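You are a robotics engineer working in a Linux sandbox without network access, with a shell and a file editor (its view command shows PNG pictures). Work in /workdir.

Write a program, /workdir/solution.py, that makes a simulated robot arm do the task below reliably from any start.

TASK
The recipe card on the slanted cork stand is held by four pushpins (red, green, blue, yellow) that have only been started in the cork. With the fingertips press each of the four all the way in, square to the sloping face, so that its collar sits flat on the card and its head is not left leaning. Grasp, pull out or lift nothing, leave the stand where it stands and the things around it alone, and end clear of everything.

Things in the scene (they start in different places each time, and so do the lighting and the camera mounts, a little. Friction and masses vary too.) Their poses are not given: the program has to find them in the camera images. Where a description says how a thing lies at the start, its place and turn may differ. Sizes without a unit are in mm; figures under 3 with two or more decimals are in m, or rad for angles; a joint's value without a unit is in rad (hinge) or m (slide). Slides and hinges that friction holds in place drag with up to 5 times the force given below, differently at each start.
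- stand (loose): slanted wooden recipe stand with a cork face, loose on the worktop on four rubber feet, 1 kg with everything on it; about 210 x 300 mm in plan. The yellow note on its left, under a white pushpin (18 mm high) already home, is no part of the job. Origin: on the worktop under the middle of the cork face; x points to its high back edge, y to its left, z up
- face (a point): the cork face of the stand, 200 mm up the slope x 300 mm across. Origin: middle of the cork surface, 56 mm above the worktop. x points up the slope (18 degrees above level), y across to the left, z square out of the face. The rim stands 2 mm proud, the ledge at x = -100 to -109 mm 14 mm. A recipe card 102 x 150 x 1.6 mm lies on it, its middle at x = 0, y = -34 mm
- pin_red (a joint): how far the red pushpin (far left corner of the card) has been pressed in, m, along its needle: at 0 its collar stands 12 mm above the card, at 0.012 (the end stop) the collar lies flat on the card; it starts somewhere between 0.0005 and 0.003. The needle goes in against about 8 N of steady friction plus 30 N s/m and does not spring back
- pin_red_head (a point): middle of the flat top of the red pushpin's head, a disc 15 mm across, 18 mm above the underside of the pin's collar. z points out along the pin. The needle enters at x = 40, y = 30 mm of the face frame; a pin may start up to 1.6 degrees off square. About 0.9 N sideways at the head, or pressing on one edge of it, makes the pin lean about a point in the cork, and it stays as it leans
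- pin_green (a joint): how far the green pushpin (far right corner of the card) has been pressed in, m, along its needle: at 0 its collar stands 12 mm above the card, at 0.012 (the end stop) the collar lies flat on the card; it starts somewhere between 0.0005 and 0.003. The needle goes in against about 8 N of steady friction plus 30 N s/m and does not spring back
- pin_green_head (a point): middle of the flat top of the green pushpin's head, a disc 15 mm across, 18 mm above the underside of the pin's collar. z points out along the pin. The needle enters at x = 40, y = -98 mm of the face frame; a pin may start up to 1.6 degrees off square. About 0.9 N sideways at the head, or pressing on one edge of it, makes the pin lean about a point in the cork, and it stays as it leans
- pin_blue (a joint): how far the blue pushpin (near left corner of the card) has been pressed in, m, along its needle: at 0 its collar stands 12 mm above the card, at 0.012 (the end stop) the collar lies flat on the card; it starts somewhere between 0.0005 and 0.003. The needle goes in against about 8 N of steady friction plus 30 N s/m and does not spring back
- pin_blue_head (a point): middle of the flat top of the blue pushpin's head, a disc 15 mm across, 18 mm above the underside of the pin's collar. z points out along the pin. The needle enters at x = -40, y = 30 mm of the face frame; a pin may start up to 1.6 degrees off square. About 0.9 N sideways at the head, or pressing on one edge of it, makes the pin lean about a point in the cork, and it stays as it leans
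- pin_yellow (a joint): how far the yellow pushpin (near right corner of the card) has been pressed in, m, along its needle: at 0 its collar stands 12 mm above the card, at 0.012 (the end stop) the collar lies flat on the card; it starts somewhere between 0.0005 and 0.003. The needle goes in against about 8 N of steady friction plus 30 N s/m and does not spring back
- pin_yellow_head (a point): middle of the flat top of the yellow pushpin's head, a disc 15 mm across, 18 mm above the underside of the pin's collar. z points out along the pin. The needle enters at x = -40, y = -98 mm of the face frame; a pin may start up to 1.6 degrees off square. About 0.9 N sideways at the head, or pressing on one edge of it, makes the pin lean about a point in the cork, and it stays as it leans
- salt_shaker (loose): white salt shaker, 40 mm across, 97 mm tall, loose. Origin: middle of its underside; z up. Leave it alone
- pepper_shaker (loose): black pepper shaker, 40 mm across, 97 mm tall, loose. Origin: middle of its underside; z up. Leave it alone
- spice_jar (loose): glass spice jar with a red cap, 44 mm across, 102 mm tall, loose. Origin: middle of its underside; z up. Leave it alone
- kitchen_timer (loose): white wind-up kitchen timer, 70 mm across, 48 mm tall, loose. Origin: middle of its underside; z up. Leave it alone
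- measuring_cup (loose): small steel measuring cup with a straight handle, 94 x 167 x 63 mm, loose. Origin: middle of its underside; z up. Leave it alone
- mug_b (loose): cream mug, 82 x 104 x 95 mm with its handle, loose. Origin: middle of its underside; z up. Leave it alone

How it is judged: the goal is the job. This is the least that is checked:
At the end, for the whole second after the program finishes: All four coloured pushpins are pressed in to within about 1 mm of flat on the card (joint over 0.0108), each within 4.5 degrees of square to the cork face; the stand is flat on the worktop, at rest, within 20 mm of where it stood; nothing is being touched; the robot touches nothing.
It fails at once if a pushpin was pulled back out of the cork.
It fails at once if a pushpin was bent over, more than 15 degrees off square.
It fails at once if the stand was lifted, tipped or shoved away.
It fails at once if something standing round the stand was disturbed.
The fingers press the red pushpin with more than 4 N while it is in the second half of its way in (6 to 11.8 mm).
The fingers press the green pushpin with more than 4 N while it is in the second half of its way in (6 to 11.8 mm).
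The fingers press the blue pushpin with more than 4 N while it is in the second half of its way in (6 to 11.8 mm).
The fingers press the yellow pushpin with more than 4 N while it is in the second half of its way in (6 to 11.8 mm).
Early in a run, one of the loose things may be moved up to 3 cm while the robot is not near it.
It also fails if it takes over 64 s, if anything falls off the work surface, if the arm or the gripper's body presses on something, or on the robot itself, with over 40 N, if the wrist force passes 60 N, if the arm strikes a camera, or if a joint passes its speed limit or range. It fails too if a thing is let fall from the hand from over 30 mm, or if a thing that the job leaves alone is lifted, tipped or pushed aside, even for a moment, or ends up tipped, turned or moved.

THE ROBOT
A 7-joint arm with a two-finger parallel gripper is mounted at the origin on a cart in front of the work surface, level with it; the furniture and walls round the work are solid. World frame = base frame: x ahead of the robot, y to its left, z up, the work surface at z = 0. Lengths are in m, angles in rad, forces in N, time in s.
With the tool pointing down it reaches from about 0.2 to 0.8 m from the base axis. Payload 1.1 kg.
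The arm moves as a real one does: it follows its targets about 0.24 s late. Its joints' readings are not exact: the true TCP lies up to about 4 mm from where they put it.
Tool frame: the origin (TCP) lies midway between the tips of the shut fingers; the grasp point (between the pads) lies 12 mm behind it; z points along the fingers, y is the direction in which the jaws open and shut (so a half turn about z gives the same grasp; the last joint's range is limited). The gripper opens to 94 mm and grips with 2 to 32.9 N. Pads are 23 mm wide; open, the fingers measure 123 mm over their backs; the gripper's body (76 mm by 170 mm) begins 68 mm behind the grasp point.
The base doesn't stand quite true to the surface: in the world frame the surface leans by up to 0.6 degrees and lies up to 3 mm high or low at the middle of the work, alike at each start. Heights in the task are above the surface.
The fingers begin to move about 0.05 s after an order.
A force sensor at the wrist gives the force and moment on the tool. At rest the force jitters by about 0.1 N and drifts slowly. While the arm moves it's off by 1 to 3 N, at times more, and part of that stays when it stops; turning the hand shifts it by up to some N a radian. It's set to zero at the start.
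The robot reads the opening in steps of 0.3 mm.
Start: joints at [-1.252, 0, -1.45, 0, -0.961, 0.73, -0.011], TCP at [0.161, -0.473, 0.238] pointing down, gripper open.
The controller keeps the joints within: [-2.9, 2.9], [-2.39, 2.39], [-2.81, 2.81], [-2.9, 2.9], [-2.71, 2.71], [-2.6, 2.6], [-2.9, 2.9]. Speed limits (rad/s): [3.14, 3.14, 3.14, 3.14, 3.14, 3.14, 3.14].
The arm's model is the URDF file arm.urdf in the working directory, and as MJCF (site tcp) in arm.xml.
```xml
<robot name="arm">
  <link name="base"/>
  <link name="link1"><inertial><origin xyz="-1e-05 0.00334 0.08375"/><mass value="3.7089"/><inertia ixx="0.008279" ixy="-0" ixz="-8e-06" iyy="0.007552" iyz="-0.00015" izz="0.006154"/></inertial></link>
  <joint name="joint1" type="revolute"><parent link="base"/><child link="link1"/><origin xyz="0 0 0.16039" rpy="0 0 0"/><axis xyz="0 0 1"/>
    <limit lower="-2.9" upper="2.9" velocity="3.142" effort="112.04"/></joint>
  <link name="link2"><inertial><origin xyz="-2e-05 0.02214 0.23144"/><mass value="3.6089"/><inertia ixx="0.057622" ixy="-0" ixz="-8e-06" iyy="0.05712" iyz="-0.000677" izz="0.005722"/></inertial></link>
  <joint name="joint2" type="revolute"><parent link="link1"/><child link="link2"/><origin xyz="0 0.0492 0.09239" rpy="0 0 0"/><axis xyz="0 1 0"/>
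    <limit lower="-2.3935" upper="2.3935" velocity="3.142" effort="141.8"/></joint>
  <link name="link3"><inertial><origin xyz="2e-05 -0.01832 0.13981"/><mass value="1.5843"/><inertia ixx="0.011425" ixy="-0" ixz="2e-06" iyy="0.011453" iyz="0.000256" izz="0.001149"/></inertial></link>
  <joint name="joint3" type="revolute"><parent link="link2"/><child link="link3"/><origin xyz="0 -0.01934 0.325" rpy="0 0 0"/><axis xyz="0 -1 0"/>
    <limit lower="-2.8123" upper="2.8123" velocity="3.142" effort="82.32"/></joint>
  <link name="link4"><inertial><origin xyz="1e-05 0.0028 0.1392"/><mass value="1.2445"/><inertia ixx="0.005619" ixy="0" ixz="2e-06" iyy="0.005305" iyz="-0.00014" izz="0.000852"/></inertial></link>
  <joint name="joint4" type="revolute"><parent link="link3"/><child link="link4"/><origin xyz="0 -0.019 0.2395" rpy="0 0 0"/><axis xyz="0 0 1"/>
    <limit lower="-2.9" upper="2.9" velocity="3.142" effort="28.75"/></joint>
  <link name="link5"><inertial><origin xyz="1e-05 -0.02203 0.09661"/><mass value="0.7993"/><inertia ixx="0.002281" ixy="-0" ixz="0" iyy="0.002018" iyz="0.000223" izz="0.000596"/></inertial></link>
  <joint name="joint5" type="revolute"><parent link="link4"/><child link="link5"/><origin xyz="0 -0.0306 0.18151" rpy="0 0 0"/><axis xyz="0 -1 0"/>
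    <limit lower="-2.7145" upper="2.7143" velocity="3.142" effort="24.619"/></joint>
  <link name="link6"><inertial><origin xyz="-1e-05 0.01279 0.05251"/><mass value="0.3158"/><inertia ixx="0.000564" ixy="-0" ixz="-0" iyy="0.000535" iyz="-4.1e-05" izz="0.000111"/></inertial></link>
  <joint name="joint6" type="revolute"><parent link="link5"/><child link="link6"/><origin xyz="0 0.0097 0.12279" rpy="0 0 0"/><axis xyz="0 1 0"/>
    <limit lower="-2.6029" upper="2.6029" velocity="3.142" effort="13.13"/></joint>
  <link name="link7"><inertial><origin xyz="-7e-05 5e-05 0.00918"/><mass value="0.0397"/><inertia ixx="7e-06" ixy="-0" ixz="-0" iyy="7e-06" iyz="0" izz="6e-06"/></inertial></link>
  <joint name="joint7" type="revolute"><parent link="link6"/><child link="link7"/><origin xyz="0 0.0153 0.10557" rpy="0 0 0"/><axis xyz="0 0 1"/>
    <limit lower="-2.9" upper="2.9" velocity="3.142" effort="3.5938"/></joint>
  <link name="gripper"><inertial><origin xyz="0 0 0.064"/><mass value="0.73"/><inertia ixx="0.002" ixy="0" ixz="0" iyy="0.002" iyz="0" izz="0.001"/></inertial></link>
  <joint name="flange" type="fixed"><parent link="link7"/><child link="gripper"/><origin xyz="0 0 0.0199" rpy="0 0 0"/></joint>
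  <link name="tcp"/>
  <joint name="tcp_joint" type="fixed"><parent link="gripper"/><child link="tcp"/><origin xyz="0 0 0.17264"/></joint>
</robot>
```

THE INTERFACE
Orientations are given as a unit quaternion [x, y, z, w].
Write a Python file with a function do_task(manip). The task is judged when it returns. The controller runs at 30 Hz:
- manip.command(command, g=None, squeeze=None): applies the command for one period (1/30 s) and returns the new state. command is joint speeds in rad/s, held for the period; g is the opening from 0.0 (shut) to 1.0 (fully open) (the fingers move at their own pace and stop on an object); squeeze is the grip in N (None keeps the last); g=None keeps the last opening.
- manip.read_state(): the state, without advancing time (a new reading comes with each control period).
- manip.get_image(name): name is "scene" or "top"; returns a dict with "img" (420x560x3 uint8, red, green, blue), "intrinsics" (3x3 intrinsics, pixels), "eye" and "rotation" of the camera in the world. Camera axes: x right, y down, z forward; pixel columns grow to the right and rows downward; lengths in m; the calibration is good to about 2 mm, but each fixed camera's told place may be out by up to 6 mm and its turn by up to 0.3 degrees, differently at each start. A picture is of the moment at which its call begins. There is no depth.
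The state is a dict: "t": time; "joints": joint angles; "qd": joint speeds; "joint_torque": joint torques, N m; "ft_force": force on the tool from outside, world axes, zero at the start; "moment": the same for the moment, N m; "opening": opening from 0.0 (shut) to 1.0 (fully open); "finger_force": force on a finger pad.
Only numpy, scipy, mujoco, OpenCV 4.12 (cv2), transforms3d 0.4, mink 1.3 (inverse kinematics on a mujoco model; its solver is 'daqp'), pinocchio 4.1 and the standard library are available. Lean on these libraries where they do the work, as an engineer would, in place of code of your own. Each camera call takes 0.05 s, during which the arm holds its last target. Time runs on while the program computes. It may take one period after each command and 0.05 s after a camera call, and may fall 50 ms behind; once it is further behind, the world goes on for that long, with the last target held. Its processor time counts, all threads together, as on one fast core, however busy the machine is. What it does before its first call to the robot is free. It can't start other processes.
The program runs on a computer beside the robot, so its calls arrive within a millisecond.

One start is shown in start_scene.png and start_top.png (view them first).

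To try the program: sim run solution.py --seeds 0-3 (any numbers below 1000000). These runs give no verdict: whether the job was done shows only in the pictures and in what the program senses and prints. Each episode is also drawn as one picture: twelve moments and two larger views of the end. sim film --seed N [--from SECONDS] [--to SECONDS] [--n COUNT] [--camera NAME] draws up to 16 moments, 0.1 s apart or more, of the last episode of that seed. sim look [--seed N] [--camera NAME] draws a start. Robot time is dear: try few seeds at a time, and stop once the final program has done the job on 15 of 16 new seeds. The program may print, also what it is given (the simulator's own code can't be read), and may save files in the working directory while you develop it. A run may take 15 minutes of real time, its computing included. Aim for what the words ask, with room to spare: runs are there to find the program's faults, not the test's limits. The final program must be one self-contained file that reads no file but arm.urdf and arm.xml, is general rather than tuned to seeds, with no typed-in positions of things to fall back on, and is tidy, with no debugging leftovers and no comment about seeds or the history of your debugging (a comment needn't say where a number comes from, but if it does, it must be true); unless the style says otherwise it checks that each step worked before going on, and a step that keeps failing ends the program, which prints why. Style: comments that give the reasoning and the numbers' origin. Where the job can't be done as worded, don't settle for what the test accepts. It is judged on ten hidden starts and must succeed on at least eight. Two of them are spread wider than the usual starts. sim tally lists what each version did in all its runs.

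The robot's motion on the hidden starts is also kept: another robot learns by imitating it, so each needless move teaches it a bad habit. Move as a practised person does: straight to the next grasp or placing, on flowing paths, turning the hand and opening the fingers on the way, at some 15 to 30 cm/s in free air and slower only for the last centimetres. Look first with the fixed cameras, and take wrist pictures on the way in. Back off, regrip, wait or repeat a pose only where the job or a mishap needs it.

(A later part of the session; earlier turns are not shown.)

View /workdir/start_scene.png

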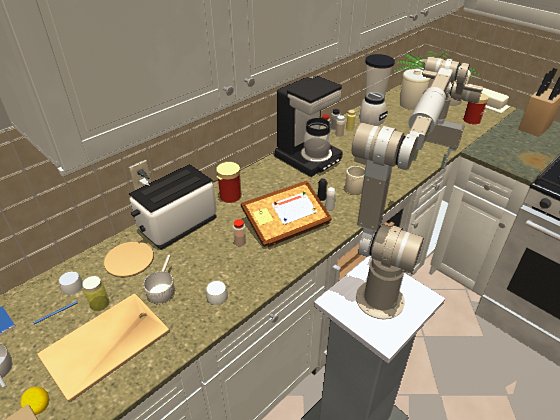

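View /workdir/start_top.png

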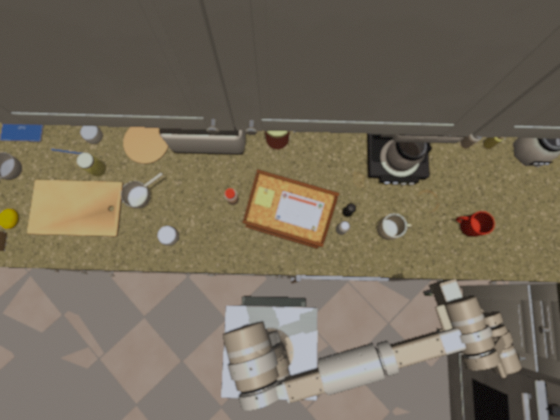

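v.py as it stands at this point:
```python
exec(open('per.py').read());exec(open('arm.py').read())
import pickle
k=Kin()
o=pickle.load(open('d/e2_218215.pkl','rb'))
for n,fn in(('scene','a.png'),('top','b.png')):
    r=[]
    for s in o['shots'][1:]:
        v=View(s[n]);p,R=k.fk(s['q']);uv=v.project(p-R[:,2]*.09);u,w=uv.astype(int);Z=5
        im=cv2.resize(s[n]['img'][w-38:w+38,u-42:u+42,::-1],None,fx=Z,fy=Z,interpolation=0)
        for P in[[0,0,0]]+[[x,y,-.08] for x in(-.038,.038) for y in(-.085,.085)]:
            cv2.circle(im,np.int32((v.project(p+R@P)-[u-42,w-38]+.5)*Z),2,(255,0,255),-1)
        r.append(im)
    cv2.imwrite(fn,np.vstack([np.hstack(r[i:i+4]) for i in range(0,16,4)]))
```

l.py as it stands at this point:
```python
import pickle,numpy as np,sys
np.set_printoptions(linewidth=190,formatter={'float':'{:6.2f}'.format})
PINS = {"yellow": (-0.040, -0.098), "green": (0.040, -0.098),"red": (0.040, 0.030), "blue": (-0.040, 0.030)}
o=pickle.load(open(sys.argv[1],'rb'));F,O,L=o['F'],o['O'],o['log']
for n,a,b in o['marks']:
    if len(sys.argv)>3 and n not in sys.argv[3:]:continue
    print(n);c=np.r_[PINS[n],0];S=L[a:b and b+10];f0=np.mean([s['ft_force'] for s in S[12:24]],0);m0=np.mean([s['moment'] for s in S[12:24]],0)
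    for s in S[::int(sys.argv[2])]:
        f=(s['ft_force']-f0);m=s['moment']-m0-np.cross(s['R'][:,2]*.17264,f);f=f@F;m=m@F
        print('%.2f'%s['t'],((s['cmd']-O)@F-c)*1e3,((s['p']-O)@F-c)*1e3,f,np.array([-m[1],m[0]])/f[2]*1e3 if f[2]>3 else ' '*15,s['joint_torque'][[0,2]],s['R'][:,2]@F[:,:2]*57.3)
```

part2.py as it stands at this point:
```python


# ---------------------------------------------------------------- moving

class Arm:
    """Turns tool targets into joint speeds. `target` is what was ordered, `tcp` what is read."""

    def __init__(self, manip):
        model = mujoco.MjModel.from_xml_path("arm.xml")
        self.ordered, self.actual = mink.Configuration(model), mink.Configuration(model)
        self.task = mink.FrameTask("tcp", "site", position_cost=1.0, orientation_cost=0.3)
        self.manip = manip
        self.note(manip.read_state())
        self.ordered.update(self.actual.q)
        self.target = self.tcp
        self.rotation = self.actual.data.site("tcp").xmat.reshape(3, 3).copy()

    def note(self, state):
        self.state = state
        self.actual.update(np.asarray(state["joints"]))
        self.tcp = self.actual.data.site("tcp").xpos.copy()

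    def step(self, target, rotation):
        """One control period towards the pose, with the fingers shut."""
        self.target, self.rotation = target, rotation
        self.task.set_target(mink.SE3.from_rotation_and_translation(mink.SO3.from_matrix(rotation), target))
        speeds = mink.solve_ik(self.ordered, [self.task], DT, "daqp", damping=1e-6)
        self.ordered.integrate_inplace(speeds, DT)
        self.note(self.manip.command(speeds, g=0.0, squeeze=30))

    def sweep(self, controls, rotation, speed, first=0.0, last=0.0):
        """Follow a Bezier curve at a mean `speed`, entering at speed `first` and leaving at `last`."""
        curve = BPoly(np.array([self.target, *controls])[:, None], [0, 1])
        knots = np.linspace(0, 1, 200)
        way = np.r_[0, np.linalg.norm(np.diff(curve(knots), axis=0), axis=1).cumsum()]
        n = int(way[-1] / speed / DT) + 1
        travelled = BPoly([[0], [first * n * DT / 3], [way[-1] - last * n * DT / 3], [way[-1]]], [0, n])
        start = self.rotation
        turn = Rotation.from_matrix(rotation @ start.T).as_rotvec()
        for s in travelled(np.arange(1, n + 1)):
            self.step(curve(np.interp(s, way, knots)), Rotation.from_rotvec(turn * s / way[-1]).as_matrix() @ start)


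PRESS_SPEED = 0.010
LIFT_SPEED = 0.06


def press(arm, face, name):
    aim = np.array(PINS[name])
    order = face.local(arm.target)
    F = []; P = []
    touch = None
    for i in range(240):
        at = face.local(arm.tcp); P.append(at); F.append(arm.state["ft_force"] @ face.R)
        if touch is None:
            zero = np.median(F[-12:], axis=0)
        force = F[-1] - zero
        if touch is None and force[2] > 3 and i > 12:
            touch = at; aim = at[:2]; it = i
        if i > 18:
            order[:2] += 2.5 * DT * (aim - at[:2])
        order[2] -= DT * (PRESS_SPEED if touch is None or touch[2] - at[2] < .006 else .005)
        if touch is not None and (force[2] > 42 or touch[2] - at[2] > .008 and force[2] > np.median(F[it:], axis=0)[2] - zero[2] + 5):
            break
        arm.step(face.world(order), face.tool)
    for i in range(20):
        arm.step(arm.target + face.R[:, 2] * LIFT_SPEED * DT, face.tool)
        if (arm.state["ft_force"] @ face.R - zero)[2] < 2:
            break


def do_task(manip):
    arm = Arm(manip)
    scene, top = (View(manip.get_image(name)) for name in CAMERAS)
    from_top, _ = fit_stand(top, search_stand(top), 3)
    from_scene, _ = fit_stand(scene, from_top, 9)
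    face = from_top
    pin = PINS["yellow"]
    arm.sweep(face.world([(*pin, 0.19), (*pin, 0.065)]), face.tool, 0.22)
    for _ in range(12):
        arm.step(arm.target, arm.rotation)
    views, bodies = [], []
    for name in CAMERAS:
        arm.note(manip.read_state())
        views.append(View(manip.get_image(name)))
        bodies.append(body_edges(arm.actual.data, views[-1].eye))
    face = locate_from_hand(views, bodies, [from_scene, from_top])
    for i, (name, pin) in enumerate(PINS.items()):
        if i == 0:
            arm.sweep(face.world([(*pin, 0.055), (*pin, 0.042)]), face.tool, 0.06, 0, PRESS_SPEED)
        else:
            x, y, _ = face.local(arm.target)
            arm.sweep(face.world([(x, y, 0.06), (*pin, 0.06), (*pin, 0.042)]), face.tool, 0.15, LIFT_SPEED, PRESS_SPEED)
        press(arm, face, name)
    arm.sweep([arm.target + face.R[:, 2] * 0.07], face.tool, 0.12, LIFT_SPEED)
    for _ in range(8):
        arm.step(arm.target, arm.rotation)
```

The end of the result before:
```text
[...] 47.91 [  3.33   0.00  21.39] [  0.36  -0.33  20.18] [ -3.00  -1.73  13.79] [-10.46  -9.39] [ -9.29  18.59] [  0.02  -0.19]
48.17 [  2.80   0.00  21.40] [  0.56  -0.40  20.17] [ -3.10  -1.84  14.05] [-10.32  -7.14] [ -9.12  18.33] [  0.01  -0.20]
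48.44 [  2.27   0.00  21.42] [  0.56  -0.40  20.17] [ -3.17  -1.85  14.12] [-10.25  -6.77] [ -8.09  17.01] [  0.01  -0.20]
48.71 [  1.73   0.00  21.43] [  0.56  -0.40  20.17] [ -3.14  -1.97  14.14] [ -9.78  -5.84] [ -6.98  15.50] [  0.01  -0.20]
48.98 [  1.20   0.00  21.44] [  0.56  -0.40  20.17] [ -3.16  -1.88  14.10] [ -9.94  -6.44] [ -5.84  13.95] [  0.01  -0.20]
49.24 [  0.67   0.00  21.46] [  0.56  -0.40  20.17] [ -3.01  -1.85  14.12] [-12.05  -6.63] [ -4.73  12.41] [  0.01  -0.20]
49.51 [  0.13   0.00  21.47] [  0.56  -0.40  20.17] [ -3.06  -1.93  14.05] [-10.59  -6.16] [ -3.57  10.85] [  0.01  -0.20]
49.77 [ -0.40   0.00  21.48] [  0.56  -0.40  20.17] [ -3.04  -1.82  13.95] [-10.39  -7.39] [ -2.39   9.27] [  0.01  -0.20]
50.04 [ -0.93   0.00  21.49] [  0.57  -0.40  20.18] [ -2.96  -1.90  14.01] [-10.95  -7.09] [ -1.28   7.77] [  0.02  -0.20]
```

```bash
cd /workdir; cat > x3.py <<'E'

_p=press
def press(arm,face,name):
    pin=np.r_[PINS[name],0]
    def hold(n):
        for _ in range(n):arm.step(arm.target,face.tool)
    def touch(d,z):
        d=np.array(d);s=pin+d*.029
        arm.sweep(face.world([s+d*.004+[0,0,.042]]),face.tool,.1);hold(6)
        arm.sweep(face.world([s+d*.004+[0,0,z],s-d*.001+[0,0,z]]),face.tool,.05);hold(3)
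        f=[];p=[]
        for i in range(130):
            arm.step(arm.target-face.R@d*.005*DT,face.tool);f.append(arm.state['ft_force']@face.R@d);p.append((face.local(arm.tcp)-pin)*1e3)
            if i>14 and np.mean(f[-4:])-np.median(f)>.6:break
        print(name,d,i,p[-3].round(1),np.round(f[-7:]-np.median(f),1))
        arm.sweep(face.world([s+[0,0,z],s+[0,0,.045]]),face.tool,.08);hold(6)
    if name in('yellow','blue'):
        _p(arm,face,name)
        arm.sweep(face.world([pin+[0,0,.043]]),face.tool,.05);hold(4)
    z=.0165 if name in('yellow','blue') else .026
    touch([0,1,0],z);touch([0,-1,0],z)
E
cp d/r_420150.pkl d/std1.pkl; cat part1.py part2.py x3.py wrap.py > dev.py; sim run dev.py --seeds 0
cat > fin.py <<'E'
exec(open('part1.py').read())
import pickle,sys
rows=[]
for fn in sys.argv[1:]:
    S=pickle.load(open(fn,'rb'))['shots'];V=[View(s[2]) for s in S];ft,_=fit_stand(V[1],search_stand(V[1]),3);fs,_=fit_stand(V[0],ft,9);fe,_=fit_stand(V[-2],fs,12);r=[]
    print(fn,((fe.origin-fs.origin)*1e3).round(1))
    if np.linalg.norm(fe.origin-fs.origin)<.002:fe=fs
    for v,f,z in((V[0],fs,.030),(V[-2],fe,.0196)):
        for n,p in PINS.items():
            u,w=v.project(f.world([*p,z])).round().astype(int);Z=14
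            im=cv2.resize(v.img[w-6:w+8,u-7:u+7,::-1],None,fx=Z,fy=Z,interpolation=0).astype(np.uint8);a=np.linspace(0,6.28,30)
            cv2.polylines(im,[np.int32((v.project(f.world(np.c_[p[0]+.0075*np.cos(a),p[1]+.0075*np.sin(a),z+0*a]))-[u-7,w-6]+.5)*Z)],True,(255,0,255));r.append(im)
    rows.append(np.hstack(r))
cv2.imwrite('a.png',np.vstack(rows))
E
python3 fin.py d/std1.pkl
```

View /workdir/a.png

```text
seed 0: ran (41.98 s, 0.11 s of it while the program computed)
  peaks (forces smoothed over 0.04 s; joint_speed as a share of its limit): {'wrist_N': 20.05, 'joint_speed': 0.29}
  printed:
    DBG moved [0.0014 0.0012] scores [6.2 4.8 6.2 5.4] shift [2.  0.9] top [ 1.03 -1.88] [-1.4  0.6] z [ 0.4927 -0.02    0.0535] yaw [-18.86 -19.11]
    yellow [0 1 0] 61 [ 1.4 19.4 17.1] [-0.3 -0.2 -0.1 -0.1  0.4  1.3  1.3]
    yellow [ 0 -1  0] 26 [  0.9 -25.   17.1] [ 0.1  0.1 -0.1  0.2  0.5  0.9  1. ]
    green [0 1 0] 58 [ 0.6 20.  25.8] [-0.4 -0.2  0.   0.7  0.8  0.6  0.3]
    green [ 0 -1  0] 28 [  0.9 -24.7  26.6] [-0.4 -0.   0.   0.3  0.5  0.9  1.1]
    red [0 1 0] 56 [ 1.3 20.6 26.7] [-0.1  0.1  0.4  0.3  0.6  1.   0.9]
    red [ 0 -1  0] 33 [ -1.2 -24.2  25.1] [ 0.2  0.1 -0.   0.2  0.8  1.3  1.5]
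    blue [0 1 0] 59 [ 1.  20.  17.1] [-0.1 -0.  -0.1  0.2  0.8  0.9  0.9]
    blue [ 0 -1  0] 32 [ -1.1 -24.5  15.6] [ 0.1 -0.4 -0.4  0.2  0.5  0.9  0.9]
    d/r_436343.pkl
seed 0 drawn, picture: /workdir/pics/film_13_0.png
1 run
d/std1.pkl [ 0.1 -0.1  0. ]
```

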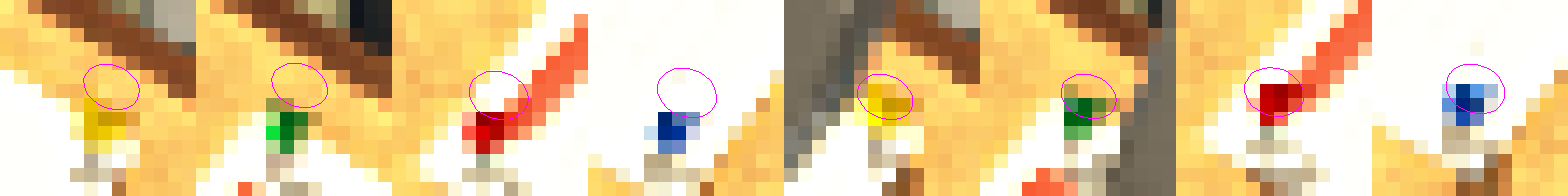

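```bash
cd /workdir; cat > v.py <<'E'
exec(open('part1.py').read())
import pickle
rows=[]
for fn in('d/std1.pkl','d/r_436343.pkl'):
    S=pickle.load(open(fn,'rb'))['shots'];V=[View(s[2]) for s in S];ft,_=fit_stand(V[1],search_stand(V[1]),3);fs,_=fit_stand(V[0],ft,9)
    u,w=V[0].project(fs.world(CARD_MIDDLE)).astype(int);r=[];Z=11
    for im in(V[0].img,V[-2].img,(128+V[-2].img-V[0].img).clip(0,255)):
        im=cv2.resize(im[w-26:w+22,u-28:u+28,::-1],None,fx=Z,fy=Z,interpolation=0).astype(np.uint8)
        for p in PINS.values():
            for z in(.0016,.0196,.03):cv2.circle(im,np.int32((V[0].project(fs.world([*p,z]))-[u-28,w-26]+.5)*Z),2,(255,0,255),-1)
        r.append(im)
    rows.append(np.hstack(r))
cv2.imwrite('a.png',np.vstack(rows))
E
python3 v.py; sim film --seed 0 --n 2 --camera foo
```

View /workdir/a.png

```text
refused: cameras: scene, top
```

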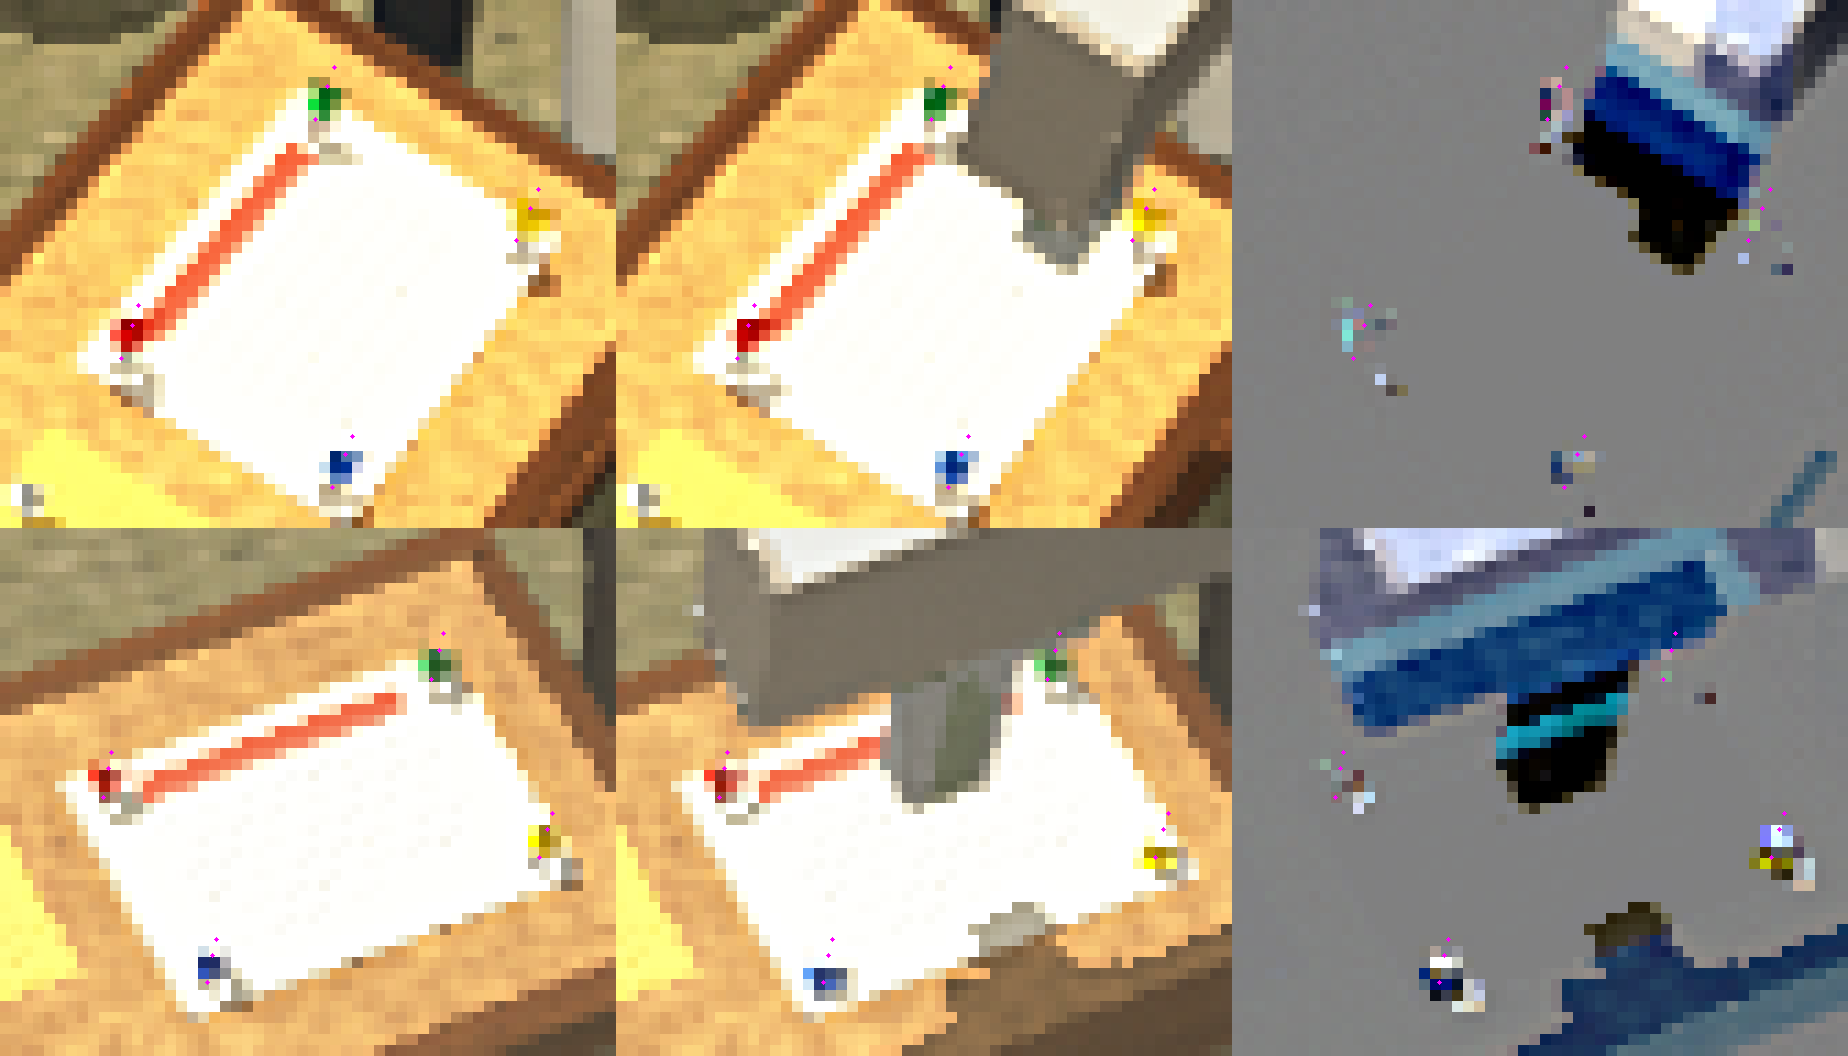

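```bash
cd /workdir; cat part1.py part2.py wrap.py | sed 's/aim = np.array(PINS\[name\])/aim = np.array(PINS[name])/; s/^    for i, (name, pin) in enumerate(PINS.items()):/    face.origin=face.world([0,-.0023,0])\n&/' > dev.py; sim run dev.py --seeds 2 | tee out; f=$(grep -o 'd/r_.*' out|head -1); cp $f d/std2.pkl;  python3 l.py $f 6 | awk 'NF<2 || gsub(/\[/,"[")==6'
cat > j.py <<'E'
import pickle,numpy as np,sys
np.set_printoptions(linewidth=190,formatter={'float':'{:5.1f}'.format})
o=pickle.load(open(sys.argv[1],'rb'));F,O,L=o['F'],o['O'],o['log']
for n,a,b in o['marks']:
    if n not in sys.argv[2:]:continue
    print(n,L[a]['qc']);q0=L[a]['qc']
    for s in L[a-6:b+6:4]: print('%.2f'%s['t'],(s['qc']-q0)[:6]*1e3,(s['joints']-q0)[:6]*1e3,s['joint_torque'][:6])
E
python3 j.py $f green red blue
```

```text
seed 2: ran (22.56 s, 0.12 s of it while the program computed)
  peaks (forces smoothed over 0.04 s; joint_speed as a share of its limit): {'wrist_N': 20.32, 'joint_speed': 0.27}
  printed:
    DBG moved [0.0006 0.0039] scores [7.1 4.8 6.8 5.9] shift [-1.3  2. ] top [ 0.09 -2.1 ] [-0.5  0.5] z [ 0.4952 -0.0161  0.0548] yaw [-12.1  -12.61]
    d/r_440939.pkl
seed 2 drawn, picture: /workdir/pics/film_14_2.png
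1 run
yellow
5.29 [ -1.02  -1.85  23.67] [  0.38  -2.61  27.53] [ -1.56   0.36  11.83] [  0.75  -1.66] [ -2.35   8.37] [  0.14  -0.03]
5.49 [ -1.38  -1.83  21.67] [  0.93  -2.66  26.09] [ -2.02   0.64  12.20] [  2.45   0.12] [ -2.04   6.89] [  0.19  -0.03]
5.69 [ -2.00  -1.77  19.67] [  1.50  -2.73  24.67] [ -1.68   0.74  12.29] [ -5.19  -0.76] [ -1.84   5.53] [  0.26  -0.04]
5.89 [ -2.73  -1.69  17.67] [  1.30  -2.77  22.61] [ -0.88   0.39  12.39] [ -6.11   8.98] [ -1.51   5.77] [  0.33  -0.04]
6.09 [ -3.39  -1.59  16.33] [  1.15  -2.80  20.76] [ -1.04   1.11  12.30] [  3.46   3.53] [ -1.13   5.51] [  0.40  -0.05]
6.29 [ -3.97  -1.47  15.33] [  1.03  -2.82  19.43] [  0.01   1.30  11.90] [ -4.07   4.58] [ -0.66   5.26] [  0.47  -0.05]
6.49 [ -4.50  -1.35  14.33] [  0.89  -2.84  18.49] [ -0.02   1.43  14.44] [ -1.26   5.06] [ -0.10   4.73] [  0.53  -0.06]
6.69 [ -4.83  -1.26  17.67] [  0.95  -2.85  18.32] [ -1.23   1.38  19.63] [ -1.08   4.17] [  0.46   3.12] [  0.56  -0.06]
6.89 [ -4.83  -1.26  29.67] [  0.91  -2.84  18.72] [  0.49   1.38   6.06] [-10.20   7.19] [  0.11   6.16] [  0.60  -0.06]
green
9.43 [ -3.70  -2.18  23.67] [ -0.09  -2.45  28.72] [ -1.17  -0.21  11.46] [ -2.69  -1.88] [  8.72   6.18] [  0.32  -0.02]
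9.62 [ -3.89  -2.17  21.67] [  0.28  -2.49  27.50] [ -1.33  -0.53  12.31] [ -1.79   4.61] [  8.87   5.93] [  0.41  -0.03]
9.82 [ -4.12  -2.13  19.67] [  0.22  -2.52  25.49] [ -0.97  -0.28  11.81] [ -4.43   2.46] [  9.04   5.80] [  0.43  -0.03]
10.03 [ -4.32  -2.08  17.67] [  0.16  -2.56  23.52] [ -1.12   0.42  12.33] [  0.15  -5.32] [  9.28   5.74] [  0.45  -0.03]
10.22 [ -4.49  -2.01  16.33] [  0.11  -2.59  21.57] [ -0.73  -0.02  11.79] [ -3.14   4.62] [  9.54   5.67] [  0.47  -0.03]
10.43 [ -4.64  -1.93  15.33] [  0.07  -2.61  20.14] [ -0.71   0.22  11.74] [ -1.01   2.75] [  9.87   5.60] [  0.48  -0.03]
10.62 [ -4.77  -1.84  14.33] [  0.04  -2.62  19.08] [ -0.54   0.47  11.55] [ -1.50   1.45] [ 10.20   5.54] [  0.50  -0.04]
10.82 [ -4.88  -1.75  13.33] [  0.01  -2.64  18.08] [ -0.32   0.46  11.74] [ -3.66   4.00] [ 10.61   5.51] [  0.52  -0.04]
11.03 [ -4.99  -1.68  12.33] [  0.04  -2.55  17.34] [ -0.86  -1.09  16.06] [ -4.61   1.63] [  9.06   5.05] [  0.52  -0.08]
11.22 [ -5.01  -1.67  22.17] [  0.07  -2.55  17.24] [ -1.26  -1.19  18.60] [ -5.23   1.55] [  9.14   5.39] [  0.52  -0.09]
red
13.96 [ -3.24  -3.31  25.67] [ -1.43  -2.03  29.44] [ -0.08  -0.60   5.16] [ -6.43 -14.02] [  3.99   8.36] [  0.20   0.07]
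14.16 [ -3.37  -3.31  23.67] [ -0.57  -2.04  28.85] [ -0.37  -1.10  12.10] [-10.46  -7.48] [  2.36   6.88] [  0.31   0.06]
14.36 [ -3.88  -3.32  21.67] [ -0.20  -1.97  27.36] [ -0.99  -1.88  11.90] [ -4.15  -6.36] [  1.90   5.34] [  0.35   0.05]
14.56 [ -4.53  -3.36  19.67] [ -0.21  -1.93  25.44] [ -0.77  -1.89  11.86] [  2.31 -10.77] [  1.67   5.74] [  0.41   0.05]
14.76 [ -5.10  -3.42  17.67] [ -0.39  -1.90  23.55] [ -0.14  -2.21  11.99] [ -0.33 -10.19] [  1.50   5.51] [  0.47   0.06]
14.96 [ -5.59  -3.50  16.50] [ -0.55  -1.86  21.73] [  0.02  -2.88  12.02] [  4.90  -3.90] [  1.25   5.30] [  0.53   0.06]
15.16 [ -6.00  -3.59  15.50] [ -0.69  -1.84  20.47] [  0.28  -2.43  12.01] [  6.79 -13.10] [  1.07   5.14] [  0.58   0.07]
15.36 [ -6.30  -3.69  14.50] [ -1.04  -1.83  19.43] [  0.47  -2.31  12.17] [  5.30 -13.86] [  0.76   5.12] [  0.59   0.07]
15.56 [ -6.43  -3.79  13.50] [ -1.31  -1.81  18.43] [  0.56  -2.66  12.23] [  5.26 -10.71] [  0.34   5.12] [  0.60   0.08]
15.76 [ -6.46  -3.91  12.50] [ -1.36  -1.81  17.81] [  0.04  -2.87  16.72] [  1.85 -10.39] [ -0.29   4.50] [  0.60   0.07]
15.96 [ -6.47  -3.92  22.33] [ -1.33  -1.81  17.71] [ -0.49  -3.05  19.53] [  1.94  -9.20] [  0.22   4.92] [  0.60   0.07]
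blue
18.36 [ -1.11  -3.20  25.67] [ -0.26  -1.54  29.71] [ -0.63  -1.38  12.73] [ -8.28  -6.90] [ -3.79   8.54] [  0.14   0.05]
18.56 [ -1.40  -3.22  23.67] [  0.05  -1.47  28.20] [ -1.25  -1.94  12.33] [ -2.40 -12.50] [ -4.94   7.22] [  0.16   0.03]
18.76 [ -1.84  -3.27  21.67] [  0.43  -1.38  26.75] [ -1.36  -2.71  12.52] [ -5.08 -13.03] [ -5.62   5.28] [  0.19   0.02]
18.96 [ -2.40  -3.38  19.67] [  0.34  -1.27  24.74] [ -0.52  -2.69  12.45] [ -5.24 -17.20] [ -6.12   6.02] [  0.25   0.03]
19.16 [ -2.88  -3.53  18.33] [  0.18  -1.20  22.88] [ -0.33  -3.26  12.57] [  0.05 -14.33] [ -6.76   5.83] [  0.31   0.04]
19.36 [ -3.29  -3.71  17.33] [  0.07  -1.15  21.53] [  0.26  -3.55  12.07] [ -2.03 -13.50] [ -7.32   5.63] [  0.36   0.05]
19.56 [ -3.65  -3.92  16.33] [ -0.05  -1.11  20.54] [  0.67  -3.75  11.91] [ -2.81 -13.38] [ -8.03   5.48] [  0.41   0.06]
19.76 [ -3.90  -4.14  15.33] [ -0.41  -1.10  19.55] [  0.81  -4.18  12.39] [ -2.99  -8.70] [ -8.92   5.46] [  0.41   0.07]
19.96 [ -3.99  -4.35  14.33] [ -0.50  -1.19  18.89] [ -0.51  -2.80  16.56] [ -1.41 -11.53] [ -8.04   4.56] [  0.42   0.07]
20.16 [ -4.01  -4.38  24.17] [ -0.43  -1.44  18.75] [ -1.68  -2.10  20.08] [ -1.72  -5.80] [ -7.87   5.02] [  0.42   0.06]
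green [ -0.3  -0.2  -1.9   0.0  -0.8   0.3  -0.0]
7.42 [ -1.0 -44.9 -23.7   0.2 -20.9   0.3] [ -9.5 -166.1 -140.7   3.4 -62.9 -39.6] [  9.4   9.3  24.0  -0.2   3.2   0.3]
7.56 [ -0.0  -2.6   0.4  -0.0  -1.7   1.3] [ -7.3 -105.0 -78.0   3.4 -42.5 -18.2] [  8.7   1.9  21.6  -0.5   2.9   0.3]
7.69 [  0.0   1.3  -0.3   0.0   0.9  -0.7] [ -5.9 -50.8 -33.3   3.4 -22.2  -7.0] [  8.8  -5.4  20.3  -0.7   2.7   0.4]
7.83 [  0.1   3.9  -1.0   0.0   2.6  -2.2] [ -4.0 -20.9 -13.4   3.4  -9.4  -2.9] [  8.9  -4.1  21.6  -1.4   2.9   0.4]
7.96 [  0.1   6.4  -1.6   0.0   4.3  -3.7] [ -1.9  -7.0  -5.5   3.4  -2.4  -2.3] [  8.6  -2.6  21.9  -2.2   2.9   0.3]
8.09 [  0.1   9.0  -2.2   0.0   6.1  -5.1] [ -0.6   0.2  -2.6   1.7   1.5  -2.3] [  8.6  -1.9  22.0  -1.9   2.9  -0.1]
8.22 [  0.2  11.6  -2.8   0.0   7.8  -6.6] [ -0.1   4.8  -1.8   0.8   4.2  -2.3] [  8.6  -1.7  22.1  -2.0   3.0  -0.9]
8.36 [  0.1  14.4  -3.2   0.1   9.6  -8.0] [  0.1   8.3  -1.7   0.4   6.3  -3.3] [  8.6  -1.7  22.0  -2.0   3.0  -1.3]
8.49 [  0.0  16.7  -4.1   0.2  11.3  -9.5] [  0.2  11.4  -1.7   0.2   8.3  -5.8] [  8.5  -1.7  21.4  -2.0   3.0  -1.3]
8.62 [  0.0  18.6  -5.5   0.2  12.8 -11.3] [  0.2  14.1  -1.7   0.2  10.1  -7.8] [  8.4  -1.8  20.1  -2.0   3.0  -1.3]
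8.76 [  0.1  20.0  -7.4   0.2  14.2 -13.2] [  0.2  16.4  -1.7   0.1  11.8  -9.7] [  8.3  -1.9  17.8  -2.0   3.0  -1.4]
8.89 [  0.1  20.9  -9.8   0.2  15.4 -15.3] [  0.2  18.2  -1.7   0.1  13.3 -11.6] [  8.2  -1.9  14.1  -2.1   2.9  -1.3]
9.03 [  0.2  21.3 -12.9   0.2  16.5 -17.7] [  0.2  19.5  -1.7   0.1  14.6 -13.7] [  8.2  -2.0   8.6  -2.0   3.0  -1.4]
9.16 [  0.3  21.3 -16.4   0.2  17.5 -20.2] [  0.2  20.1  -5.6   0.1  15.9 -16.0] [  8.3  -1.9   9.5  -2.0   2.9  -1.3]
9.29 [  0.4  23.4 -17.6   0.2  19.1 -21.9] [  0.2  20.4 -10.7   0.1  17.2 -18.6] [  8.5  -1.0   8.7  -2.0   2.7  -1.2]
9.43 [  0.5  26.1 -18.1   0.2  20.9 -23.3] [  0.2  20.3 -11.4   0.1  18.0 -19.3] [  8.7   2.8   6.2  -2.0   3.1  -1.7]
9.56 [  0.5  28.6 -18.9   0.2  22.6 -24.9] [  0.2  21.1 -12.1   0.1  19.3 -20.8] [  8.8   3.3   5.9  -2.0   3.1  -1.7]
9.69 [  0.6  30.9 -19.8   0.2  24.2 -26.5] [  0.2  23.6 -12.9   0.1  21.1 -22.6] [  8.9   2.9   5.9  -2.0   3.0  -1.7]
9.82 [  0.7  33.3 -20.7   0.2  25.9 -28.0] [  0.2  26.0 -13.8   0.1  22.9 -24.3] [  9.0   2.9   5.8  -2.0   3.0  -1.7]
9.96 [  0.8  35.7 -21.5   0.2  27.6 -29.6] [  0.2  28.3 -14.6   0.1  24.7 -25.9] [  9.2   2.9   5.8  -2.0   2.9  -1.6]
10.09 [  0.9  38.2 -22.3   0.2  29.3 -31.2] [  0.2  30.7 -15.4   0.1  26.5 -27.6] [  9.4   2.8   5.7  -2.0   2.9  -1.6]
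10.22 [  1.1  39.3 -22.8   0.1  30.2 -32.0] [  0.2  33.1 -16.2   0.1  28.3 -29.2] [  9.5   2.7   5.7  -2.0   2.8  -1.5]
10.36 [  1.2  40.4 -23.3   0.1  31.0 -32.8] [  0.2  34.9 -16.9   0.1  29.7 -30.5] [  9.7   2.7   5.6  -2.0   2.8  -1.5]
10.49 [  1.4  41.6 -23.8   0.1  31.8 -33.6] [  0.2  36.3 -17.4   0.1  30.8 -31.5] [ 10.0   2.7   5.6  -2.0   2.8  -1.5]
10.62 [  1.5  42.8 -24.2   0.0  32.7 -34.4] [  0.2  37.5 -17.9   0.1  31.7 -32.5] [ 10.2   2.7   5.5  -2.0   2.8  -1.5]
10.76 [  1.7  44.0 -24.7  -0.0  33.5 -35.2] [  0.2  38.7 -18.3   0.1  32.7 -33.3] [ 10.5   2.7   5.5  -2.1   2.7  -1.5]
10.89 [  1.9  45.2 -25.1  -0.1  34.4 -36.0] [  0.4  39.9 -18.8   0.0  33.6 -34.2] [  8.9   2.7   5.5  -2.1   2.7  -1.5]
11.03 [  2.0  46.4 -25.5  -0.1  35.2 -36.7] [  1.2  40.8 -18.9  -1.1  34.3 -34.6] [  9.1   4.2   5.0  -1.6   2.8  -1.6]
11.16 [  1.8  34.1 -23.7  -0.2  27.3 -30.6] [  1.3  41.1 -18.8  -1.3  34.5 -34.5] [  9.2   2.7   4.8  -1.6   2.8  -1.8]
11.29 [  1.6  17.6 -20.9  -0.3  16.5 -22.0] [  1.3  41.0 -18.9  -1.4  34.5 -34.5] [  9.1 -16.8   6.4  -1.6   0.9  -0.5]
11.43 [  2.2   0.9 -17.4  -0.6   5.4 -12.9] [  1.4  35.9 -19.8  -1.3  29.8 -31.1] [  8.8 -26.1  10.1  -1.5   0.1   0.3]
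11.56 [ 31.3 -18.5 -11.6 -11.1  -8.0  -1.4] [  2.2  19.2 -20.1  -1.3  16.6 -21.2] [ 11.1 -23.6  13.8  -1.8   0.2   0.4]
red [  0.1  -0.1  -1.9  -0.1  -0.8   0.3   0.3]
12.16 [-17.6 -21.0  -2.8   6.8 -11.3   5.1] [-114.9 -65.6 -29.8  40.3 -26.4  -2.0] [ 12.4   2.6  22.0  -2.3   2.2   0.4]
12.29 [  0.1  -2.1   0.4   0.1  -1.4   1.2] [-59.8 -47.4 -18.1  21.8 -22.7   1.6] [  9.8  -0.3  22.1  -2.4   3.0   0.3]
12.43 [ -0.1   1.2  -0.3  -0.0   0.8  -0.7] [-23.4 -27.3  -9.9   9.5 -13.4   1.9] [  7.3  -2.3  22.3  -2.4   3.0   0.1]
12.56 [ -0.4   3.7  -0.9  -0.1   2.5  -2.2] [ -7.9 -11.6  -4.4   3.4  -5.4   1.9] [  7.8  -3.8  22.1  -2.4   2.9  -0.6]
12.69 [ -0.7   6.2  -1.5  -0.2   4.2  -3.6] [ -2.9  -2.9  -1.9   1.0  -0.9   1.6] [  8.3  -3.2  22.1  -2.4   3.0  -1.4]
12.82 [ -1.0   8.8  -2.1  -0.3   5.8  -5.1] [ -1.6   2.0  -1.0   0.2   2.0  -1.2] [  8.5  -2.8  22.1  -2.4   2.9  -1.3]
12.96 [ -1.3  11.3  -2.7  -0.3   7.5  -6.5] [ -1.3   5.5  -1.0  -0.2   4.3  -3.2] [  8.5  -2.7  21.9  -2.4   3.0  -1.3]
13.09 [ -1.3  13.3  -3.8  -0.5   9.0  -8.1] [ -1.3   8.5  -1.0  -0.3   6.2  -5.0] [  8.5  -2.8  21.2  -2.4   2.9  -1.3]
13.22 [ -1.4  15.0  -5.4  -0.6  10.4 -10.0] [ -1.3  10.9  -1.0  -0.5   7.9  -6.7] [  8.4  -2.9  19.5  -2.3   2.9  -1.3]
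13.36 [ -1.6  16.2  -7.5  -0.8  11.7 -11.9] [ -1.3  12.9  -1.0  -0.6   9.5  -8.5] [  8.2  -2.9  16.7  -2.4   2.9  -1.3]
13.49 [ -1.8  16.9 -10.1  -0.9  12.9 -14.1] [ -1.3  14.5  -1.0  -0.8  10.9 -10.5] [  7.9  -3.0  12.4  -2.4   2.9  -1.3]
13.62 [ -2.1  16.9 -13.5  -1.0  13.8 -16.6] [ -1.3  15.5  -1.5  -0.9  12.3 -12.7] [  7.2  -2.7   8.6  -2.3   2.8  -1.2]
13.76 [ -2.6  17.4 -16.3  -1.0  14.9 -18.9] [ -1.3  16.0  -6.9  -1.0  13.2 -14.8] [  6.3  -3.0   9.8  -2.4   2.9  -1.3]
13.89 [ -3.2  20.2 -16.7  -1.0  16.7 -20.3] [ -1.3  16.6 -11.7  -1.0  14.3 -17.1] [  4.9  -2.7   9.9  -2.4   2.9  -1.3]
14.03 [ -3.7  23.3 -16.5  -1.0  18.5 -21.5] [ -1.3  17.1 -12.6  -1.1  15.5 -17.9] [  3.1   0.7   7.5  -2.3   3.1  -1.8]
14.16 [ -3.9  25.7 -17.3  -1.1  20.2 -23.0] [ -1.3  18.4 -12.5  -2.0  17.1 -19.4] [  2.4   2.4   6.9  -2.0   3.1  -1.7]
14.29 [ -4.0  27.5 -18.7  -1.3  21.6 -24.8] [ -1.3  20.7 -12.5  -2.5  18.5 -20.6] [  2.0   1.9   6.0  -1.8   3.2  -1.8]
14.43 [ -4.0  29.2 -20.3  -1.5  23.1 -26.6] [ -1.3  22.9 -12.6  -3.0  19.8 -22.0] [  1.8   1.8   5.2  -1.7   3.2  -1.8]
14.56 [ -4.1  30.9 -21.9  -1.6  24.5 -28.4] [ -1.3  24.8 -14.3  -3.4  21.9 -24.2] [  1.7   2.0   5.7  -1.6   3.0  -1.7]
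14.69 [ -4.2  32.6 -23.5  -1.8  26.0 -30.2] [ -1.3  26.4 -15.7  -3.8  23.6 -26.3] [  1.5   2.0   5.6  -1.5   2.9  -1.6]
14.82 [ -4.3  34.1 -24.8  -1.9  27.2 -31.8] [ -1.3  28.1 -17.2  -4.1  25.3 -28.3] [  1.4   2.1   5.4  -1.5   2.8  -1.5]
14.96 [ -4.3  34.6 -26.0  -2.0  27.9 -32.9] [ -1.3  29.7 -18.5  -4.5  26.9 -30.2] [  1.3   1.9   5.3  -1.4   2.7  -1.4]
15.09 [ -4.4  35.3 -27.0  -2.1  28.5 -33.9] [ -1.3  30.8 -19.7  -4.8  28.2 -31.8] [  1.1   2.0   5.2  -1.3   2.6  -1.4]
15.22 [ -4.6  36.0 -27.9  -2.2  29.2 -34.8] [ -1.3  31.5 -20.7  -5.0  29.1 -33.0] [  1.0   2.1   5.1  -1.3   2.5  -1.4]
15.36 [ -4.7  36.9 -28.7  -2.2  29.9 -35.7] [ -1.3  32.2 -21.7  -5.0  29.9 -34.1] [  0.8   2.1   5.1  -1.3   2.5  -1.3]
15.49 [ -5.0  38.0 -29.2  -2.2  30.7 -36.6] [ -1.3  33.0 -22.6  -5.1  30.7 -35.1] [  0.5   2.1   5.1  -1.3   2.5  -1.3]
15.62 [ -5.2  39.2 -29.6  -2.2  31.6 -37.3] [ -1.3  34.0 -23.3  -5.2  31.4 -36.0] [  0.1   2.2   5.1  -1.2   2.5  -1.3]
15.76 [ -5.5  40.4 -29.8  -2.2  32.4 -38.1] [ -1.3  34.6 -23.3  -5.4  31.9 -36.1] [ -0.3   3.9   4.5  -1.2   2.6  -1.6]
15.89 [ -4.4  28.5 -28.1  -1.8  24.8 -32.0] [ -1.3  34.9 -23.3  -5.5  32.2 -36.1] [ -0.4   2.5   4.3  -1.2   2.7  -1.7]
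16.02 [ -2.7  12.5 -25.4  -1.2  14.4 -23.5] [ -1.3  34.9 -23.3  -5.5  32.2 -36.1] [  1.1 -16.9   5.8  -1.0   0.8  -0.4]
16.16 [ -0.8  -4.7 -22.5  -0.7   3.3 -14.5] [ -1.3  30.3 -24.3  -5.2  28.0 -33.0] [  3.1 -26.8   9.9  -0.7   0.0   0.4]
16.29 [ 11.3 -60.5 -49.1  -3.2 -23.4 -11.0] [ -1.3  13.7 -24.8  -5.2  14.2 -23.0] [  7.0 -29.3   9.0   0.2   0.2   0.3]
blue [  0.1  -0.3  -2.1  -0.1  -0.8   0.2   0.4]
16.56 [ -8.2   7.6  33.9   4.3  -4.8  20.3] [-47.8 118.0 138.5  16.9  36.9  51.9] [ 10.9 -22.9   6.5  -1.9   0.1  -1.4]
16.69 [  0.3  -2.6   0.9   0.1  -2.0   1.6] [-28.0  56.5  82.7  13.5  14.7  36.7] [  9.4 -14.6   8.8  -2.5   0.4  -1.4]
16.82 [ -0.2   1.4  -0.4  -0.1   1.0  -0.8] [-12.7  18.8  36.0   8.0   4.3  19.4] [  8.3 -12.3  11.5  -2.6   0.5  -1.4]
16.96 [ -0.6   4.3  -1.1  -0.2   3.1  -2.3] [ -5.3   7.3  13.5   3.5   2.3   7.6] [  8.3 -16.0  10.8  -2.4   0.4  -1.3]
17.09 [ -1.0   7.1  -1.9  -0.3   5.2  -3.9] [ -2.4   5.5   5.2   1.4   2.3   1.6] [  8.4 -17.1  10.0  -2.4   0.7  -1.3]
17.23 [ -1.4  10.0  -2.6  -0.4   7.2  -5.4] [ -1.5   5.5   1.7   0.4   2.3  -1.6] [  8.5 -13.6   9.8  -2.4   1.5  -1.3]
17.36 [ -1.8  12.9  -3.3  -0.5   9.3  -7.0] [ -1.4   5.5  -0.1  -0.1   2.3  -3.8] [  8.4  -7.3   9.7  -2.4   2.9  -1.3]
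17.49 [ -2.0  15.2  -4.6  -0.7  11.2  -8.7] [ -1.4   5.5  -1.4  -0.3   5.6  -5.7] [  7.9   1.8   9.6  -2.4   2.8  -1.3]
17.62 [ -2.2  16.4  -7.0  -0.9  12.7 -10.8] [ -1.4   7.7  -2.4  -0.6   8.8  -7.4] [  7.3   2.3   9.4  -2.4   2.7  -1.2]
17.76 [ -2.6  17.8  -9.1  -1.0  14.2 -12.8] [ -1.4  12.1  -4.4  -0.8  10.9  -9.3] [  6.5   1.3   9.6  -2.5   2.8  -1.3]
17.89 [ -3.3  20.2 -10.3  -1.0  16.1 -14.5] [ -1.4  15.1  -6.5  -0.9  12.9 -11.3] [  5.2   1.5   9.6  -2.4   2.8  -1.3]
18.02 [ -4.2  23.2 -10.9  -1.0  18.2 -16.1] [ -1.4  17.7  -8.1  -1.0  14.8 -13.1] [  3.1   1.7   9.6  -2.4   2.8  -1.3]
18.16 [ -5.3  26.5 -11.1  -0.9  20.5 -17.5] [ -1.4  20.5  -9.1  -1.1  16.9 -14.8] [  0.2   1.7   9.6  -2.4   2.7  -1.3]
18.29 [ -6.1  29.7 -11.5  -0.8  22.7 -19.0] [ -1.4  22.6  -9.1  -1.4  18.4 -15.1] [ -3.2   5.3   8.8  -2.1   3.1  -1.8]
18.43 [ -6.4  32.4 -12.4  -1.0  24.7 -20.6] [ -1.4  24.8  -9.1  -2.1  20.1 -16.4] [ -4.3   5.5   8.2  -1.9   3.2  -1.8]
18.56 [ -6.7  34.9 -13.6  -1.2  26.6 -22.3] [ -1.4  27.7  -9.1  -2.7  21.8 -17.6] [ -4.9   5.2   7.2  -1.8   3.3  -2.0]
18.69 [ -6.9  37.2 -14.9  -1.4  28.5 -24.1] [ -1.4  30.4  -9.1  -3.3  23.4 -18.9] [ -5.4   5.1   6.0  -1.6   3.5  -2.1]
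18.82 [ -7.1  39.3 -16.5  -1.6  30.3 -25.9] [ -1.4  32.8  -9.6  -3.7  25.3 -20.6] [ -5.8   5.1   6.1  -1.5   3.5  -2.0]
18.96 [ -7.4  41.3 -18.1  -1.8  32.0 -27.7] [ -1.4  35.0 -11.2  -4.2  27.6 -22.8] [ -6.1   5.2   6.0  -1.4   3.3  -1.9]
19.09 [ -7.6  42.7 -19.4  -1.9  33.3 -29.2] [ -1.4  37.1 -12.6  -4.7  29.6 -24.8] [ -6.6   5.2   5.9  -1.3   3.2  -1.8]
19.23 [ -7.8  43.3 -20.5  -2.0  34.1 -30.2] [ -1.5  38.9 -14.0  -5.1  31.4 -26.6] [ -6.9   5.1   5.8  -1.2   3.1  -1.8]
19.36 [ -8.1  44.1 -21.6  -2.0  34.9 -31.3] [ -1.5  40.0 -15.1  -5.4  32.8 -28.2] [ -7.3   5.3   5.6  -1.1   3.0  -1.7]
19.49 [ -8.5  44.8 -22.6  -2.0  35.7 -32.3] [ -1.5  40.8 -16.2  -5.6  34.0 -29.5] [ -7.8   5.3   5.5  -1.1   2.9  -1.6]
19.62 [ -8.9  45.7 -23.6  -2.0  36.5 -33.3] [ -1.5  41.6 -17.2  -5.8  34.9 -30.6] [ -8.3   5.3   5.5  -1.0   2.9  -1.6]
19.76 [ -9.3  46.7 -24.3  -2.0  37.4 -34.2] [ -1.5  42.4 -18.2  -5.9  35.8 -31.7] [ -8.9   5.4   5.5  -1.0   2.9  -1.7]
19.89 [ -9.9  48.0 -24.9  -2.0  38.4 -35.1] [ -1.5  43.2 -18.9  -6.0  36.6 -32.5] [ -9.7   5.8   5.0  -0.9   2.9  -1.7]
20.02 [ -9.7  44.2 -24.5  -1.7  35.9 -33.5] [ -2.2  43.7 -18.8  -5.9  36.9 -32.6] [ -8.5   7.3   4.2  -0.9   3.2  -2.0]
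20.16 [ -7.3  25.7 -21.1  -0.9  22.9 -24.4] [ -2.4  43.8 -18.8  -5.9  36.9 -32.6] [ -7.9  -4.9   5.0  -0.8   2.2  -1.5]
20.29 [ -4.8   7.7 -17.2  -0.1  10.1 -15.1] [ -2.4  41.3 -19.3  -5.8  35.3 -32.8] [ -5.0 -20.0   8.3  -0.6   0.1   0.5]
20.43 [ -0.6 -21.9  -9.4   1.0 -11.4   0.8] [ -2.4  27.8 -19.8  -5.8  23.2 -23.8] [ -4.6 -21.9  12.8   0.6   0.1   0.4]
```

```bash
cd /workdir; cat > x4.py <<'E'

def press(arm,face,name):
    w=np.array([.032,.096,0]);np.set_printoptions(precision=2,suppress=True)
    def hold(n):
        r=[]
        for _ in range(n):arm.step(arm.target,face.tool);r.append(np.r_[arm.state['ft_force']@face.R,arm.state['moment']@face.R])
        return np.mean(r[n//2:],0)
    arm.sweep(face.world([w+[0,-.024,.042]]),face.tool,.15);hold(10)
    for x,y in[(0,y) for y in range(-21,19,3)]+[(x,-2) for x in (-16,-12,-8,-4,4,8,12,16)]:
        o=w+[x/1e3,y/1e3,.0225];c=face.local(arm.target)
        arm.sweep(face.world([[c[0],c[1],.03],o+[0,0,.008],o]),face.tool,.04);r=[]
        for i in range(45):
            arm.step(arm.target-face.R[:,2]*.008*DT,face.tool);r.append(np.r_[arm.state['ft_force']@face.R,arm.state['moment']@face.R])
            if i>8 and r[-1][2]-np.median(r,0)[2]>2:break
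        arm.step(arm.target+face.R[:,2]*.0005,face.tool)
        f=hold(12)-np.median(r,0);m=f[3:]-np.cross([0,0,-.1925],f[:3])
        print(x,y,(face.local(arm.tcp)-w)*1e3,f[:3],np.array([-m[1],m[0]])/f[2]*1e3)
    raise StepFailed
E
cat part1.py part2.py x4.py wrap.py > dev.py; sim run dev.py --seeds 0
```

```text
seed 0: stopped at 45.68 s: the program stopped with an error, or used up its computing time (45.68 s, 0.11 s of it while the program computed)
  peaks (forces smoothed over 0.04 s; joint_speed as a share of its limit): {'wrist_N': 18.89, 'joint_speed': 0.29}
  printed:
    Traceback (most recent call last):
      File "/workdir/dev.py", line 347, in do_task
        try:_do(M())
            ~~~^^^^^
      File "/workdir/dev.py", line 307, in do_task
        press(arm, face, name)
        ~~~~~^^^^^^^^^^^^^^^^^
      File "/workdir/dev.py", line 339, in p1
        rec['marks'].append([a[2],len(rec['log']),None]);r=p0(*a,**k);rec['marks'][-1][2]=len(rec['log']);return r
                                                           ~~^^^^^^^^
      File "/workdir/dev.py", line 328, in press
        raise StepFailed
    program.StepFailed
    DBG moved [0.0014 0.0012] scores [6.2 4.8 6.2 5.4] shift [2.  0.9] top [ 1.03 -1.88] [-1.4  0.6] z [ 0.4927 -0.02    0.0535] yaw [-18.86 -19.11]
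    0 -21 [  1.79 -19.37  19.44] [-1.64 -1.37 11.18] [3.92 9.88]
    0 -18 [  1.73 -17.02  19.47] [-5.74 -4.66 17.2 ] [ 2.08 13.19]
    0 -15 [  1.56 -13.93  19.5 ] [-4.   -2.33 18.19] [-1.16 14.42]
    0 -12 [  1.91 -10.78  19.5 ] [-3.58 -2.23 18.01] [-3.66 10.01]
    0 -9 [ 1.8  -7.81 19.47] [-4.15 -2.29 17.72] [ 0.92 11.94]
    0 -6 [ 1.77 -4.81 19.3 ] [-3.39 -2.17 16.76] [-0.2   8.75]
    0 -3 [ 1.7  -1.79 18.91] [-3.8  -2.79 16.48] [3.76 9.53]
    0 0 [ 1.76  1.18 19.13] [-3.22 -1.49 15.48] [ 2.11 -8.16]
    0 3 [ 1.74  4.15 19.41] [-4.15 -1.76 17.28] [  2.92 -11.6 ]
    0 6 [ 1.76  7.15 19.52] [-3.96 -2.29 17.97] [-0.52 -7.45]
    0 9 [ 1.81 10.19 19.55] [-4.15 -1.86 17.88] [  1.62 -11.03]
    0 12 [ 1.8  13.19 19.55] [-3.92 -2.   17.46] [ -0.13 -10.53]
    0 15 [ 1.78 16.18 19.49] [-3.37 -1.48 16.79] [ -2.04 -16.81]
    0 18 [ 1.78 19.21 19.04] [-1.28 -1.5  14.65] [-0.16 -9.75]
    -16 -2 [-15.73  -1.36  15.71] [ 0.15  0.29 -0.11] [303.03 534.19]
    -12 -2 [-11.15  -1.77  18.86] [-3.39 -2.05 12.34] [ 9.18 -0.23]
    -8 -2 [-6.63 -1.55 19.01] [-3.45 -2.33 14.42] [9.77 2.27]
    -4 -2 [-2.74 -1.67 19.01] [-3.22 -2.67 14.24] [3.29 4.86]
    4 -2 [ 3.94 -2.28 19.11] [-3.35 -1.89 10.28] [-5.17  3.05]
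    8 -2 [ 8.74 -1.93 19.11] [-3.08 -2.1  12.73] [-7.11  3.03]
    12 -2 [12.85 -1.91 19.02] [-3.31 -2.24 13.28] [-6.22  3.5 ]
    16 -2 [16.93 -1.76 18.72] [-2.78 -2.37 12.68] [-8.72  6.39]
    d/r_436343.pkl
seed 0 drawn, picture: /workdir/pics/film_15_0.png
1 run
```

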